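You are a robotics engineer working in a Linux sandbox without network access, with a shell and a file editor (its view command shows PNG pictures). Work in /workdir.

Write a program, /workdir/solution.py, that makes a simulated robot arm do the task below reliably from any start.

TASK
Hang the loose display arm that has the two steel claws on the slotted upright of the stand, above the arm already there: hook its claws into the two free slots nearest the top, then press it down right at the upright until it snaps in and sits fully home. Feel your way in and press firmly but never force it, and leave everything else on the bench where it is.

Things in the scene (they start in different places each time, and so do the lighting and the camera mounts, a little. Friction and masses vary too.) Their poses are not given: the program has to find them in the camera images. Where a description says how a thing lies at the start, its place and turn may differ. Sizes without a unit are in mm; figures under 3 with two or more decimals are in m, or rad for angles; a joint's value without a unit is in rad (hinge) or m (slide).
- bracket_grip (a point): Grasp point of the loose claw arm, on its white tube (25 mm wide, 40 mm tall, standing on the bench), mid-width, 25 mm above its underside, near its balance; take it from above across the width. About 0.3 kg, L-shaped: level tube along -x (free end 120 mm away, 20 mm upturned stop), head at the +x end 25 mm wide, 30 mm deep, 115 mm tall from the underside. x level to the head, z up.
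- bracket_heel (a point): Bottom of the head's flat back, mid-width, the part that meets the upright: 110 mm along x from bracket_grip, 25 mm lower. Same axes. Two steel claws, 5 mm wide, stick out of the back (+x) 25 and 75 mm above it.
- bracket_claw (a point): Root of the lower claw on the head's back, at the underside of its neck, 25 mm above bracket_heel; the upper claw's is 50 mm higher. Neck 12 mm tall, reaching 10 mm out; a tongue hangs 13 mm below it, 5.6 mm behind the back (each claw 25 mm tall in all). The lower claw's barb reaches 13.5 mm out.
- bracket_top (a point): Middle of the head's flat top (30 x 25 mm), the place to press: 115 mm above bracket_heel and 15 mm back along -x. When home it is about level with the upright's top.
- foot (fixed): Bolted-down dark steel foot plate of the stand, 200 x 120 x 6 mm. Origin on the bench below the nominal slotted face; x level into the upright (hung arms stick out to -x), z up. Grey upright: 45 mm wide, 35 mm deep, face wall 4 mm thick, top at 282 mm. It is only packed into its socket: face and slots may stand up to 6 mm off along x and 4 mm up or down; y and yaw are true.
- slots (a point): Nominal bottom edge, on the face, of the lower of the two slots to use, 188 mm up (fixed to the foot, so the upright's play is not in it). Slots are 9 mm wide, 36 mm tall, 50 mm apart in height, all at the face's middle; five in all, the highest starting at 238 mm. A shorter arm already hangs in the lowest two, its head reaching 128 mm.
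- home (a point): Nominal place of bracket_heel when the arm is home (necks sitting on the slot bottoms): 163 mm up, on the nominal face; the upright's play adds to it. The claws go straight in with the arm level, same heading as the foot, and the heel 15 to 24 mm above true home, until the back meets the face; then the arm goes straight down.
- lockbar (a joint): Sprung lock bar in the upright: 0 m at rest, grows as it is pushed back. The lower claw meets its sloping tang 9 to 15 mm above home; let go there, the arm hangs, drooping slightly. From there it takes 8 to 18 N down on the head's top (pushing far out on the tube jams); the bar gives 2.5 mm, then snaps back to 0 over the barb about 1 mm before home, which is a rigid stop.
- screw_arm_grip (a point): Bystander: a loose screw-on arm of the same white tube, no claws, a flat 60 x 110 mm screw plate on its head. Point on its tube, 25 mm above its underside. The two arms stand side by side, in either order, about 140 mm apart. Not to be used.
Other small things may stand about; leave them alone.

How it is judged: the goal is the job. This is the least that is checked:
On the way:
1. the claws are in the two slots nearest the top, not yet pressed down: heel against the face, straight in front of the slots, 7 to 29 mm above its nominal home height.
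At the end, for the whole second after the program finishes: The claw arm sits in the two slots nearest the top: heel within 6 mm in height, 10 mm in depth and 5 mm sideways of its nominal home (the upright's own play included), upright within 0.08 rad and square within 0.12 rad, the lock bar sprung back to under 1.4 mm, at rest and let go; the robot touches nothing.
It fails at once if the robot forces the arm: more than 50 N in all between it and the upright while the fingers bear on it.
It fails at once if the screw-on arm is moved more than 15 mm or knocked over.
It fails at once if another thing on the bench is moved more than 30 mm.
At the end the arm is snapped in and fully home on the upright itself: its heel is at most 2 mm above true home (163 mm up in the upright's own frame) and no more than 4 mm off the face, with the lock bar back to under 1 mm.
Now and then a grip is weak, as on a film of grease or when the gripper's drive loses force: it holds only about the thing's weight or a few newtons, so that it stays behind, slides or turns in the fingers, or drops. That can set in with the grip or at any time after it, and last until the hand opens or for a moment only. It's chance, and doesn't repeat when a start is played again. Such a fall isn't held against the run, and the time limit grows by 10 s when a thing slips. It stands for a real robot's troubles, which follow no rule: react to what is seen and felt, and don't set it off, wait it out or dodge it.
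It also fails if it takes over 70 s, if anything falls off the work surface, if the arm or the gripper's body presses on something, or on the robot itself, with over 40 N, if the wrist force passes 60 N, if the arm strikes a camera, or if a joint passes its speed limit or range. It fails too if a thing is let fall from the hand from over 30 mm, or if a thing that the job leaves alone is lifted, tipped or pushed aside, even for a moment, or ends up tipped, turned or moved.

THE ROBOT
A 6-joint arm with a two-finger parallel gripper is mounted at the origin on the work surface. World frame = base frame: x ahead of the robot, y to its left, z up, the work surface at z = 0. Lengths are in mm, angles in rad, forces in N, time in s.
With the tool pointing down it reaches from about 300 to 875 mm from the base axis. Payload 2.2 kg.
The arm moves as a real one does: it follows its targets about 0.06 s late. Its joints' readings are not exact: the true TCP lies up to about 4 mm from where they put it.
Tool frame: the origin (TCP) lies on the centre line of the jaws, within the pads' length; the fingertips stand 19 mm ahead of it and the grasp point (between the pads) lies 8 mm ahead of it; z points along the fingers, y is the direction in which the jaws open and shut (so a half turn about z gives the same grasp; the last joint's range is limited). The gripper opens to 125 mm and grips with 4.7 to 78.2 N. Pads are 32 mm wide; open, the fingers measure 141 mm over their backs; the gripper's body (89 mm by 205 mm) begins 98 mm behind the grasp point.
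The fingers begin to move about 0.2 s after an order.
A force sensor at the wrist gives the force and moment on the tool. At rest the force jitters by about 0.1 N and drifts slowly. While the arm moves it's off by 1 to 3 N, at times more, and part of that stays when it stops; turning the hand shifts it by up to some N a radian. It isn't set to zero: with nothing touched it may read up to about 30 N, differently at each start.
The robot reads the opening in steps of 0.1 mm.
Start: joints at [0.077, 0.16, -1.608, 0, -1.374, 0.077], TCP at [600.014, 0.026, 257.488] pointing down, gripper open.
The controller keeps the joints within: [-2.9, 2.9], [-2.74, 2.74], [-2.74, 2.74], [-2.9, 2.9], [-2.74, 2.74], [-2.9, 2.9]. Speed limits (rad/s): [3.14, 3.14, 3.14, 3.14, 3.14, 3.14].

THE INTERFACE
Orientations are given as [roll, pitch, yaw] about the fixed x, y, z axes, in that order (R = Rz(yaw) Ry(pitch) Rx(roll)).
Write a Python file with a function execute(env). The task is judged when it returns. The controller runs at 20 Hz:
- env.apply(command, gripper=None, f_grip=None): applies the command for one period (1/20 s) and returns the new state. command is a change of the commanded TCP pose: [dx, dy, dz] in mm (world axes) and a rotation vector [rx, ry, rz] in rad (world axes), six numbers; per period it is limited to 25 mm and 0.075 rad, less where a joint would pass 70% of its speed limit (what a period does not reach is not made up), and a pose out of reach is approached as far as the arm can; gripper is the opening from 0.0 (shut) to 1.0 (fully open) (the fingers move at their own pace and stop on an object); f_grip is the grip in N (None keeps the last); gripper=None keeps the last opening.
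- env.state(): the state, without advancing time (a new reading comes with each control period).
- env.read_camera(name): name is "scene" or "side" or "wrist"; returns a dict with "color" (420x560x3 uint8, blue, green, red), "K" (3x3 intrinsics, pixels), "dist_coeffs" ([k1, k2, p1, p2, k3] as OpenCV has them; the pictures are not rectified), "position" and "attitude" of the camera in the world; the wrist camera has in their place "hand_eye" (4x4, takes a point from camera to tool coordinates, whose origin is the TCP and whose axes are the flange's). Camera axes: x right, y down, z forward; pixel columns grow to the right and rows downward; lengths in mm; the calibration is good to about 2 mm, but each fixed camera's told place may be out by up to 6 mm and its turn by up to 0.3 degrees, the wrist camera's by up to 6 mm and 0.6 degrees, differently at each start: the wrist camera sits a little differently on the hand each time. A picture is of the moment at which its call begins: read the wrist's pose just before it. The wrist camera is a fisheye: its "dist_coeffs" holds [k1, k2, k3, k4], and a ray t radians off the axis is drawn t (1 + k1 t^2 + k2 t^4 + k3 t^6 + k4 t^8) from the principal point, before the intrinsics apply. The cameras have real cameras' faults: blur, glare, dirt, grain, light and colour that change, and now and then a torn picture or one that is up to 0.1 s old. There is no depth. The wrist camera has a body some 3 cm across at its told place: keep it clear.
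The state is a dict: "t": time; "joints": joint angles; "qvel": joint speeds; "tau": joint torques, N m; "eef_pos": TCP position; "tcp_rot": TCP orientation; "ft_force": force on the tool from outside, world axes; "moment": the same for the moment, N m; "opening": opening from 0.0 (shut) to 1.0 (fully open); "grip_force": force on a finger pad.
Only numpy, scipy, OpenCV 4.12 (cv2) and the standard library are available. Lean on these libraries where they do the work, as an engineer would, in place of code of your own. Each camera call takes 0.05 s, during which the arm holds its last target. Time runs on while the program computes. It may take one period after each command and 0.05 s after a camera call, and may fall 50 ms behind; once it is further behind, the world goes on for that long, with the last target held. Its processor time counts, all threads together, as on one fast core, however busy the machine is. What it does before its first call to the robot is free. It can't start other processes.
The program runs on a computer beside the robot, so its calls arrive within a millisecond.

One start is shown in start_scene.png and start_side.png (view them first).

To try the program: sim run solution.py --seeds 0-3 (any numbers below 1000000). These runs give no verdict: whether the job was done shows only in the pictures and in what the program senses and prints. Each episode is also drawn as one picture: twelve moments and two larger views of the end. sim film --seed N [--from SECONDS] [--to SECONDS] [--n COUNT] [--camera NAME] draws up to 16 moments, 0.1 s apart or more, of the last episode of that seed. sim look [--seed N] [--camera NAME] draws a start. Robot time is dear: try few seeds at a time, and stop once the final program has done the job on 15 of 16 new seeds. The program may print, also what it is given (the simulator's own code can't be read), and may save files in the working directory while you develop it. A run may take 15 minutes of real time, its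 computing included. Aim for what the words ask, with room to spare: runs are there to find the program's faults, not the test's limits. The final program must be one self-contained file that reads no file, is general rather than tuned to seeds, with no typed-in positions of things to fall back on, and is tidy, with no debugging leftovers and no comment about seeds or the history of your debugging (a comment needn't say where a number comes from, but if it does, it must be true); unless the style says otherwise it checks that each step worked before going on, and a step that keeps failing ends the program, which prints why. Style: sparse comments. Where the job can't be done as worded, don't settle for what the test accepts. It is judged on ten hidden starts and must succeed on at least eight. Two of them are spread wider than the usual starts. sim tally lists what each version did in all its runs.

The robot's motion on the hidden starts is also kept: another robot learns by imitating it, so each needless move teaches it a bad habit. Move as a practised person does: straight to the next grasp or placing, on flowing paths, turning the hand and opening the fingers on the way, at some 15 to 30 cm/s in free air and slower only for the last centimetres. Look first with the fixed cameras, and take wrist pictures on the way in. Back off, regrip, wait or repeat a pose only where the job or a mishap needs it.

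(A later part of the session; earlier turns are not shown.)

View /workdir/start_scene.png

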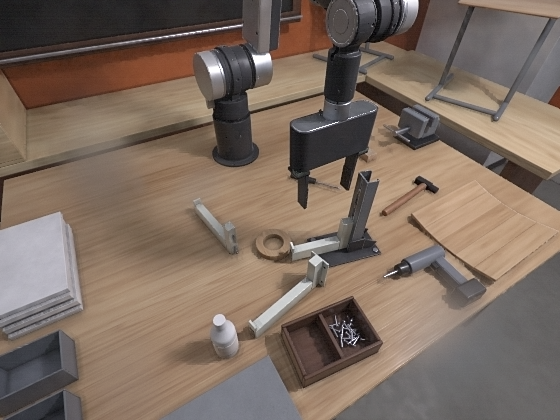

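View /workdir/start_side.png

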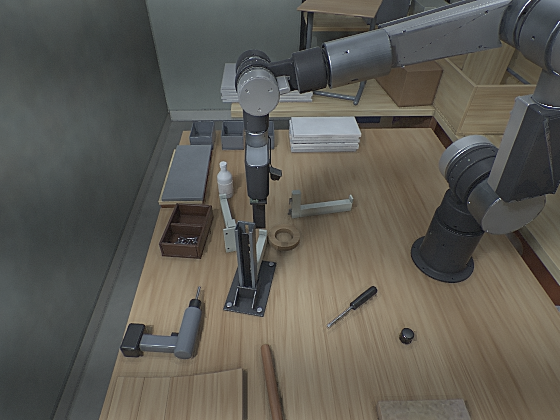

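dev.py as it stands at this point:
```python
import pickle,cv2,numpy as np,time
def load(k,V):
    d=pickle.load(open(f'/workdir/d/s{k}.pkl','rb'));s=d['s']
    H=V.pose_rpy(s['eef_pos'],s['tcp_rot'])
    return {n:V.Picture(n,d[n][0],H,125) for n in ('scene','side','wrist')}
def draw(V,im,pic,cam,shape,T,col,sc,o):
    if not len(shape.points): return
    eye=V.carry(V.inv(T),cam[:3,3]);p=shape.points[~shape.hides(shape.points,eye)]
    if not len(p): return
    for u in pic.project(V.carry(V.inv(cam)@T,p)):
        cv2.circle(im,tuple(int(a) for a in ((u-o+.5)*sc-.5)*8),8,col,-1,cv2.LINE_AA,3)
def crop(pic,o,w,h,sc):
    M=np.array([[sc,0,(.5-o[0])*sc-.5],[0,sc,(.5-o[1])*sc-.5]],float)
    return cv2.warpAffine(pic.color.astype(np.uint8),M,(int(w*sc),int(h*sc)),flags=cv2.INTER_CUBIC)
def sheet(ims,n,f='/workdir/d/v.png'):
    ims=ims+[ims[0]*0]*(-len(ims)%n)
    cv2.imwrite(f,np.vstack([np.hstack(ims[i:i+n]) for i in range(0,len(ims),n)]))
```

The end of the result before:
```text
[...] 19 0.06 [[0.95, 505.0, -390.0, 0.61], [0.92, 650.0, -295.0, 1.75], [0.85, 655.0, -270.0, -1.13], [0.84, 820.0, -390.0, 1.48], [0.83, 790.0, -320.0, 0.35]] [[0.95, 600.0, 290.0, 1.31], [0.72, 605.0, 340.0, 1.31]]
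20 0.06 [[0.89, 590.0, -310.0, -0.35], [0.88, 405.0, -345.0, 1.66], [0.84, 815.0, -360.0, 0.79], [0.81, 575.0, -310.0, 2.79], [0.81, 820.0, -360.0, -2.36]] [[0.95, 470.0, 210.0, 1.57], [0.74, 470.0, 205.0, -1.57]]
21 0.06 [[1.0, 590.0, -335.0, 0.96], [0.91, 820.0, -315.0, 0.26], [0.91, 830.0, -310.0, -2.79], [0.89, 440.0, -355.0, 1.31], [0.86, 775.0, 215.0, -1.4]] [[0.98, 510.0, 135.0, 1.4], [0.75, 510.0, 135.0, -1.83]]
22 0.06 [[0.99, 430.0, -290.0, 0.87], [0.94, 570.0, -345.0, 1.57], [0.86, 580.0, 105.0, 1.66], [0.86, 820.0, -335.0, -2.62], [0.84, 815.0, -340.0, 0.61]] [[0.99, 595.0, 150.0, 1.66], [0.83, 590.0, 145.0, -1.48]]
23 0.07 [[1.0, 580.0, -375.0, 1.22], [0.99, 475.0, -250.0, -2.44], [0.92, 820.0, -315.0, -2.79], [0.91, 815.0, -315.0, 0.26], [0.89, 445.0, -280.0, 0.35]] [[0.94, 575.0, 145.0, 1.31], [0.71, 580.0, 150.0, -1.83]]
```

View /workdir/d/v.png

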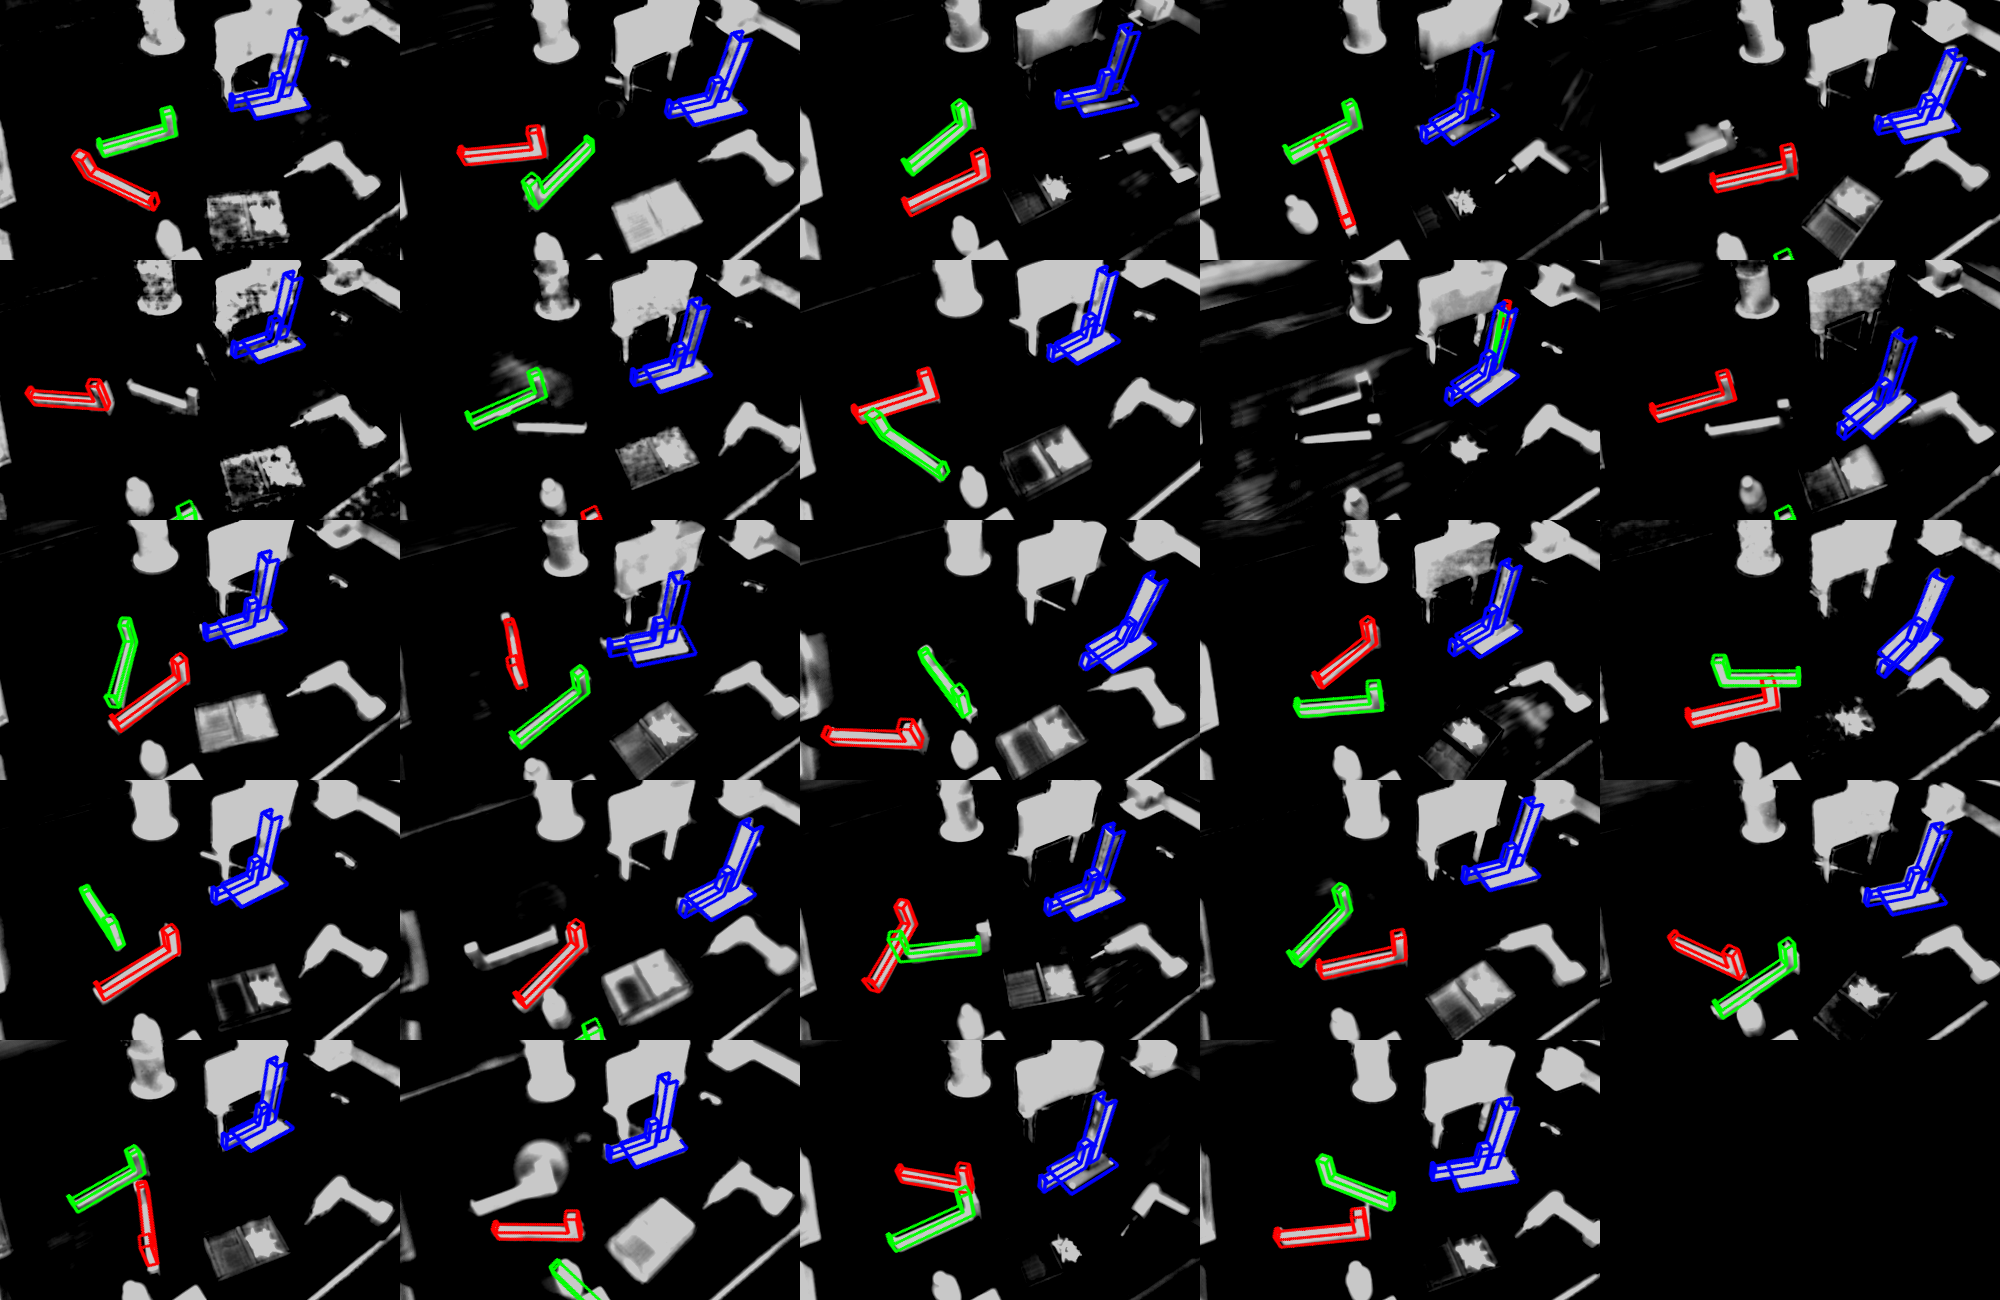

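```bash
cd /workdir; cat vis.py > col.py; cat >> col.py <<'E'
import pickle
def execute(env):
    log=[];pics=[]
    s=env.state();H=lambda s:pose_rpy(s['eef_pos'],s['tcp_rot'])
    cmd=np.array([600.014,.026,257.488,0.])
    def snap(tag,names=('wrist','scene','side')):
        for n in names:
            s=env.state();pics.append((tag,n,s,env.read_camera(n)))
    def step(d,**k):
        s=env.apply([*d[:3],0,0,d[3]],**k);cmd[:]+=d;log.append((cmd.copy(),s));return s
    def go(goal,T,**k):
        a=cmd.copy();n=int(T*20)
        for i in range(1,n+1):
            u=i/n;u=u**3*(10-15*u+6*u*u);step(a+(np.array(goal)-a)*u-cmd,**k)
    def wait(T,**k):
        for i in range(int(T*20)):step(np.zeros(4),**k)
    def fix(goal):
        wait(.3);s=env.state();go(cmd+np.r_[np.array(goal[:3])-s['eef_pos'],0],.3);wait(.2)
    snap('start')
    g=np.array([615,-320,37,1.57])
    go(g+[0,0,150,0],2,gripper=.5);fix(g+[0,0,150,0]);snap('h150')
    go(cmd-[0,0,80,0],.8);wait(.2);snap('h70')
    go(cmd-[0,0,70,0],.8);wait(.2);snap('h0')
    wait(1.2,gripper=0,f_grip=60);snap('grip')
    go(cmd+[0,0,170,0],1.2);wait(.5);snap('lift')
    u=np.array([np.cos(1.31),np.sin(1.31)])
    for i,dist in enumerate((90,60,35)):
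        t=np.r_[np.array([555,275])-u*(110+dist),37+182.5,1.31]
        go(t if i==0 else cmd+np.r_[t[:2]-prev[:2],0,0],2.2 if i==0 else .5);prev=t
        fix(t);snap('d%d'%dist)
    pickle.dump((log,pics),open('/workdir/d/col.pkl','wb'))
E
sim run col.py --seeds 2
cat > t2.py <<'E'
import pickle,numpy as np,cv2
from dev import sheet
np.set_printoptions(precision=2,suppress=True,linewidth=200)
log,pics=pickle.load(open('d/col.pkl','rb'))
for c,s in log[::4]: print(round(s['t'],2),c,s['eef_pos']-c[:3],(s['tcp_rot']*1000).round(),s['ft_force'],s['moment'],round(s['opening']*125,1),round(s['grip_force'],1))
sheet([cv2.resize(p[3]['color'][60:280,170:390],None,fx=3,fy=3,interpolation=cv2.INTER_CUBIC) for p in pics if p[1]=='wrist'],3)
E
python3 t2.py
```

View /workdir/d/v.png

```text
seed 2: ran (15.95 s)
  peaks (forces smoothed over 0.04 s; joint_speed as a share of its limit): {'wrist_N': 5.23, 'joint_speed': 0.64}
seed 2 drawn, picture: /workdir/pics/film_29_2.png
1 run
0.2 [600.02  -0.02 257.48   0.  ] [-5.16  0.52 -5.63] [-3140.    11.    -0.] [ -0.55  -3.87 -14.52] [ 0.23 -0.01  0.01] 125.0 0.0
0.4 [600.25  -5.11 256.36   0.03] [-4.19  4.1  -3.18] [-3140.     8.    15.] [ -0.78  -2.96 -14.82] [ 0.33 -0.   -0.  ] 119.0 0.0
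0.6 [601.2  -25.23 251.92   0.12] [-2.29  9.17  0.99] [-3140.     2.    91.] [ -1.19  -2.59 -14.38] [ 0.32  0.03 -0.01] 69.8 0.0
0.8 [602.98 -63.24 243.55   0.31] [-2.23 14.4   2.39] [-3140.     2.   253.] [ -0.77  -3.08 -12.13] [ 0.3   0.03 -0.03] 62.6 0.0
1.0 [ 605.43 -115.65  232.01    0.57] [-2.88 17.94  2.54] [-3139.     2.   492.] [ -0.24  -2.47 -12.71] [ 0.27  0.1  -0.04] 62.5 0.0
1.2 [ 608.21 -174.96  218.95    0.86] [-2.99 18.84  2.49] [-3138.     1.   775.] [ -1.71  -4.05 -14.5 ] [ 0.19  0.15 -0.04] 62.5 0.0
1.4 [ 610.88 -231.93  206.4     1.14] [-3.07 16.84  1.63] [-3137.     0.  1060.] [  0.88  -5.5  -16.2 ] [ 0.12  0.19 -0.04] 62.5 0.0
1.6 [ 613.03 -277.88  196.28    1.36] [-3.11 12.51  0.17] [-3136.    -1.  1303.] [ -0.04  -3.04 -14.87] [ 0.06  0.22 -0.05] 62.5 0.0
1.8 [ 614.39 -307.04  189.86    1.51] [-3.01  7.11 -1.46] [-3136.    -2.  1471.] [ -0.65  -4.06 -14.57] [ 0.    0.22 -0.04] 62.5 0.0
2.0 [ 614.94 -318.8   187.26    1.56] [-2.75  2.49 -2.64] [-3136.    -3.  1552.] [ -1.08  -3.55 -14.8 ] [ 0.    0.23 -0.05] 62.5 0.0
2.2 [ 615.   -320.    187.      1.57] [-0.88  0.81 -1.16] [-3140.    -2.  1570.] [ -0.45  -3.15 -14.07] [ 0.07  0.22 -0.05] 62.5 0.0
2.4 [ 615.   -320.    187.      1.57] [-0.47  0.46 -0.74] [-3140.    -1.  1570.] [ -0.61  -3.33 -14.01] [ 0.09  0.25 -0.05] 62.5 0.0
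2.6 [ 615.18 -320.17  187.29    1.57] [-0.27  0.44 -0.61] [-3141.    -1.  1570.] [ -0.46  -3.52 -14.31] [ 0.08  0.24 -0.04] 62.5 0.0
2.8 [ 615.35 -320.34  187.57    1.57] [ 0.63 -0.02  0.4 ] [3140.    1. 1570.] [ -0.46  -3.34 -14.09] [ 0.06  0.23 -0.05] 62.5 0.0
3.15 [ 615.35 -320.34  187.39    1.57] [ 0.55 -0.    0.46] [3140.    1. 1570.] [ -0.05  -3.52 -14.22] [ 0.06  0.24 -0.06] 62.5 0.0
3.35 [ 615.35 -320.34  173.17    1.57] [ 2.2  -0.79 10.32] [3137.    3. 1570.] [  0.53  -4.42 -11.6 ] [ 0.04  0.21 -0.05] 62.5 0.0
3.55 [ 615.35 -320.34  138.29    1.57] [-0.19  0.07 10.22] [-3141.    -0.  1570.] [  0.22  -3.21 -14.17] [ 0.05  0.25 -0.05] 62.5 0.0
3.75 [ 615.35 -320.34  111.47    1.57] [-1.63  0.55  2.67] [-3137.    -2.  1570.] [ -0.83  -3.35 -14.88] [ 0.07  0.25 -0.06] 62.5 0.0
3.95 [ 615.35 -320.34  107.57    1.57] [-0.27 -0.07 -0.56] [-3141.    -0.  1570.] [ -0.2   -3.37 -13.78] [ 0.05  0.23 -0.05] 62.5 0.0
4.3 [ 615.35 -320.34  107.42    1.57] [-0.08 -0.15  0.  ] [-3141.     0.  1570.] [ -0.36  -3.81 -14.24] [ 0.06  0.25 -0.05] 62.5 0.0
4.5 [ 615.35 -320.34   94.97    1.57] [ 2.37 -1.25  9.46] [3136.    3. 1570.] [ -0.79  -2.89 -11.33] [ 0.05  0.2  -0.05] 62.5 0.0
4.7 [ 615.35 -320.34   64.45    1.57] [-0.2  -0.1   9.12] [-3141.     0.  1570.] [ -0.63  -4.12 -13.16] [ 0.06  0.26 -0.06] 62.5 0.0
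4.9 [ 615.35 -320.34   40.99    1.57] [-1.54  0.48  2.3 ] [-3138.    -1.  1570.] [ -0.62  -3.73 -15.45] [ 0.06  0.23 -0.07] 62.5 0.0
5.1 [ 615.35 -320.34   37.57    1.57] [-0.3  -0.09 -0.55] [-3141.    -0.  1570.] [ -0.11  -3.84 -14.54] [ 0.06  0.25 -0.07] 62.5 0.0
5.45 [ 615.35 -320.34   37.57    1.57] [-0.07 -0.19 -0.13] [-3142.     0.  1570.] [ -0.41  -3.73 -14.26] [ 0.06  0.26 -0.05] 62.5 0.0
5.65 [ 615.35 -320.34   37.57    1.57] [-0.01 -0.23 -0.02] [3141.    0. 1570.] [ -0.54  -3.46 -14.42] [ 0.07  0.25 -0.05] 56.5 0.0
5.85 [ 615.35 -320.34   37.57    1.57] [ 0.12 -0.05  0.18] [3141.   -0. 1570.] [ -0.65  -2.95 -11.66] [ 0.52  0.47 -0.02] 24.8 60.0
6.05 [ 615.35 -320.34   37.57    1.57] [ 0.16 -0.05  0.19] [3141.    0. 1570.] [ -1.37  -3.48 -12.68] [ 0.2   0.47 -0.07] 24.8 60.0
6.25 [ 615.35 -320.34   37.57    1.57] [ 0.15 -0.06  0.18] [3141.   -0. 1570.] [ -0.92  -3.52 -12.93] [ 0.25  0.44 -0.03] 24.8 60.0
6.45 [ 615.35 -320.34   37.57    1.57] [ 0.15 -0.05  0.19] [3141.   -0. 1570.] [ -1.    -3.29 -12.6 ] [ 0.29  0.42 -0.05] 24.8 60.0
6.8 [ 615.35 -320.34   37.69    1.57] [ 0.15 -0.06  0.07] [3141.   -0. 1570.] [ -0.87  -3.28 -12.9 ] [ 0.3   0.44 -0.04] 24.8 60.0
7.0 [ 615.35 -320.34   48.54    1.57] [-2.34  1.11 -8.35] [-3137.    -2.  1570.] [ -0.16  -3.38 -19.17] [ 0.05  0.31 -0.04] 24.8 60.0
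7.2 [ 615.35 -320.34   84.36    1.57] [ -1.21   0.63 -13.82] [-3140.    -1.  1570.] [  0.4   -4.08 -18.26] [ 0.02  0.22 -0.06] 24.8 60.0
7.4 [ 615.35 -320.34  135.79    1.57] [ -0.03   0.13 -14.35] [3140.   -0. 1570.] [ -0.87  -3.6  -18.04] [ 0.03  0.27 -0.05] 24.8 60.0
7.6 [ 615.35 -320.34  181.69    1.57] [ 0.85 -0.25 -8.84] [3137.    1. 1570.] [  0.1   -3.98 -15.52] [ 0.03  0.25 -0.06] 24.8 60.0
7.8 [ 615.35 -320.34  204.84    1.57] [ 1.12 -0.37 -1.12] [3137.    2. 1570.] [ -0.76  -3.69 -15.39] [ 0.03  0.25 -0.05] 24.8 60.0
8.0 [ 615.35 -320.34  207.57    1.57] [-0.45  0.35 -0.31] [-3141.    -1.  1570.] [ -0.51  -3.59 -17.56] [ 0.05  0.3  -0.05] 24.8 60.0
8.2 [ 615.35 -320.34  207.57    1.57] [-0.4   0.32 -0.19] [-3141.    -1.  1570.] [ -0.26  -3.49 -17.23] [ 0.05  0.25 -0.05] 24.8 60.0
8.4 [ 615.35 -320.34  207.57    1.57] [-0.19  0.05 -0.12] [-3141.    -0.  1570.] [ -0.22  -3.5  -17.39] [ 0.04  0.24 -0.05] 24.8 60.0
8.75 [ 615.03 -319.19  207.61    1.57] [ 0.22 -1.19 -0.07] [-3141.    -0.  1570.] [ -0.51  -3.69 -17.52] [ 0.01  0.26 -0.05] 24.8 60.0
8.95 [ 611.85 -307.77  207.94    1.56] [ 1.25 -5.86 -0.22] [-3141.     0.  1564.] [ -0.66  -4.57 -17.87] [-0.07  0.22 -0.05] 24.8 60.0
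9.15 [ 603.77 -278.71  208.81    1.54] [  2.65 -10.6   -0.14] [-3141.     0.  1549.] [  0.72  -5.61 -17.97] [-0.08  0.23 -0.06] 24.8 60.0
9.35 [ 590.59 -231.38  210.21    1.51] [  4.16 -15.42   0.36] [3141.    1. 1521.] [  0.92  -3.99 -16.48] [-0.06  0.21 -0.06] 24.8 60.0
9.55 [ 573.52 -170.06  212.03    1.47] [  5.15 -18.59   0.92] [3140.    1. 1484.] [  1.08  -4.16 -18.57] [-0.01  0.23 -0.05] 24.8 60.0
9.75 [ 554.63 -102.18  214.04    1.43] [  5.44 -19.31   1.49] [3139.    0. 1442.] [  0.73  -4.87 -18.26] [ 0.06  0.25 -0.05] 24.8 60.0
9.95 [536.35 -36.52 215.99   1.39] [  5.04 -17.42   1.95] [3138.   -0. 1400.] [ -0.72  -4.36 -17.7 ] [ 0.12  0.27 -0.05] 24.8 60.0
10.15 [521.02  18.59 217.63   1.35] [  4.78 -13.17   2.27] [3135.   -2. 1363.] [ -0.83  -2.82 -17.82] [ 0.17  0.29 -0.05] 24.8 60.0
10.35 [510.31  57.05 218.77   1.33] [ 3.26 -7.57  2.43] [3135.   -3. 1336.] [ -0.65  -2.99 -17.65] [ 0.18  0.28 -0.06] 24.8 60.0
10.55 [504.81  76.82 219.35   1.31] [ 1.68 -2.18  2.48] [3136.   -3. 1320.] [ -0.42  -2.19 -17.53] [ 0.21  0.3  -0.05] 24.8 60.0
10.75 [503.44  81.72 219.5    1.31] [ 0.42 -0.01  1.41] [3139.   -1. 1311.] [ -0.35  -3.03 -17.67] [ 0.12  0.28 -0.06] 24.8 60.0
10.95 [503.43  81.76 219.5    1.31] [ 0.19 -0.07  0.38] [3140.   -0. 1310.] [ -0.3   -3.64 -17.38] [ 0.1   0.24 -0.06] 24.8 60.0
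11.15 [503.43  81.77 219.5    1.31] [-0.02 -0.21  0.  ] [3141.    0. 1310.] [ -0.25  -3.84 -17.72] [ 0.06  0.24 -0.06] 24.8 60.0
11.35 [503.49  81.92 219.49   1.31] [-0.12 -0.32 -0.14] [-3141.     0.  1310.] [ -0.28  -3.66 -17.3 ] [ 0.09  0.23 -0.06] 24.8 60.0
11.55 [503.49  81.92 219.49   1.31] [-0.13 -0.35 -0.19] [-3141.     0.  1310.] [ -0.28  -3.54 -17.19] [ 0.08  0.24 -0.05] 24.8 60.0
11.9 [504.76  86.65 219.49   1.31] [-1.48 -4.14 -0.52] [-3141.     1.  1308.] [ -0.79  -5.13 -16.9 ] [-0.09  0.27 -0.07] 24.8 60.0
12.1 [509.97 106.18 219.49   1.31] [-1.84 -5.31 -0.36] [-3141.     0.  1310.] [ -0.14  -2.84 -17.64] [ 0.13  0.2  -0.05] 24.8 60.0
12.3 [511.23 110.91 219.49   1.31] [-0.47  1.25 -0.54] [-3140.     0.  1312.] [ -0.26  -2.97 -17.42] [ 0.15  0.22 -0.04] 24.8 60.0
12.5 [511.23 110.91 219.49   1.31] [-0.43  0.94 -0.48] [-3140.     0.  1311.] [ -0.15  -4.24 -17.78] [ 0.06  0.2  -0.05] 24.8 60.0
12.7 [511.41 110.38 219.67   1.31] [-0.42  0.9  -0.23] [-3141.    -0.  1310.] [ -0.37  -3.93 -17.08] [ 0.09  0.25 -0.05] 24.8 60.0
12.9 [511.59 109.85 219.84   1.31] [-0.24 -0.02 -0.28] [-3141.     0.  1309.] [ -0.51  -3.6  -17.45] [ 0.06  0.25 -0.06] 24.8 60.0
13.25 [511.65 110.06 219.84   1.31] [-0.27 -0.25 -0.21] [-3141.     0.  1310.] [ -0.68  -3.49 -17.11] [ 0.06  0.24 -0.05] 24.8 60.0
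13.45 [514.82 121.93 219.84   1.31] [-0.71 -6.69  1.09] [3140.   -0. 1307.] [ -0.88  -4.4  -17.09] [-0.    0.24 -0.06] 24.8 60.0
13.65 [517.98 133.8  219.84   1.31] [-0.02 -1.28  0.04] [3141.   -0. 1311.] [  0.13  -2.64 -17.02] [ 0.23  0.22 -0.05] 24.8 60.0
13.85 [518.04 134.   219.84   1.31] [ 0.3   0.35 -0.13] [3141.    0. 1311.] [ -0.01  -3.89 -17.5 ] [ 0.09  0.19 -0.05] 24.8 60.0
14.05 [518.02 134.02 219.84   1.31] [ 0.17  0.43 -0.13] [3141.    0. 1311.] [ -0.14  -3.46 -17.21] [ 0.1   0.26 -0.05] 24.8 60.0
14.25 [517.44 134.57 219.67   1.31] [ 0.88 -0.06  0.7 ] [3141.   -0. 1310.] [ -0.23  -3.57 -17.43] [ 0.06  0.24 -0.05] 24.8 60.0
14.45 [517.42 134.59 219.66   1.31] [ 0.36 -0.12  0.38] [3141.   -0. 1309.] [ -0.29  -3.48 -17.58] [ 0.06  0.23 -0.05] 24.8 60.0
```

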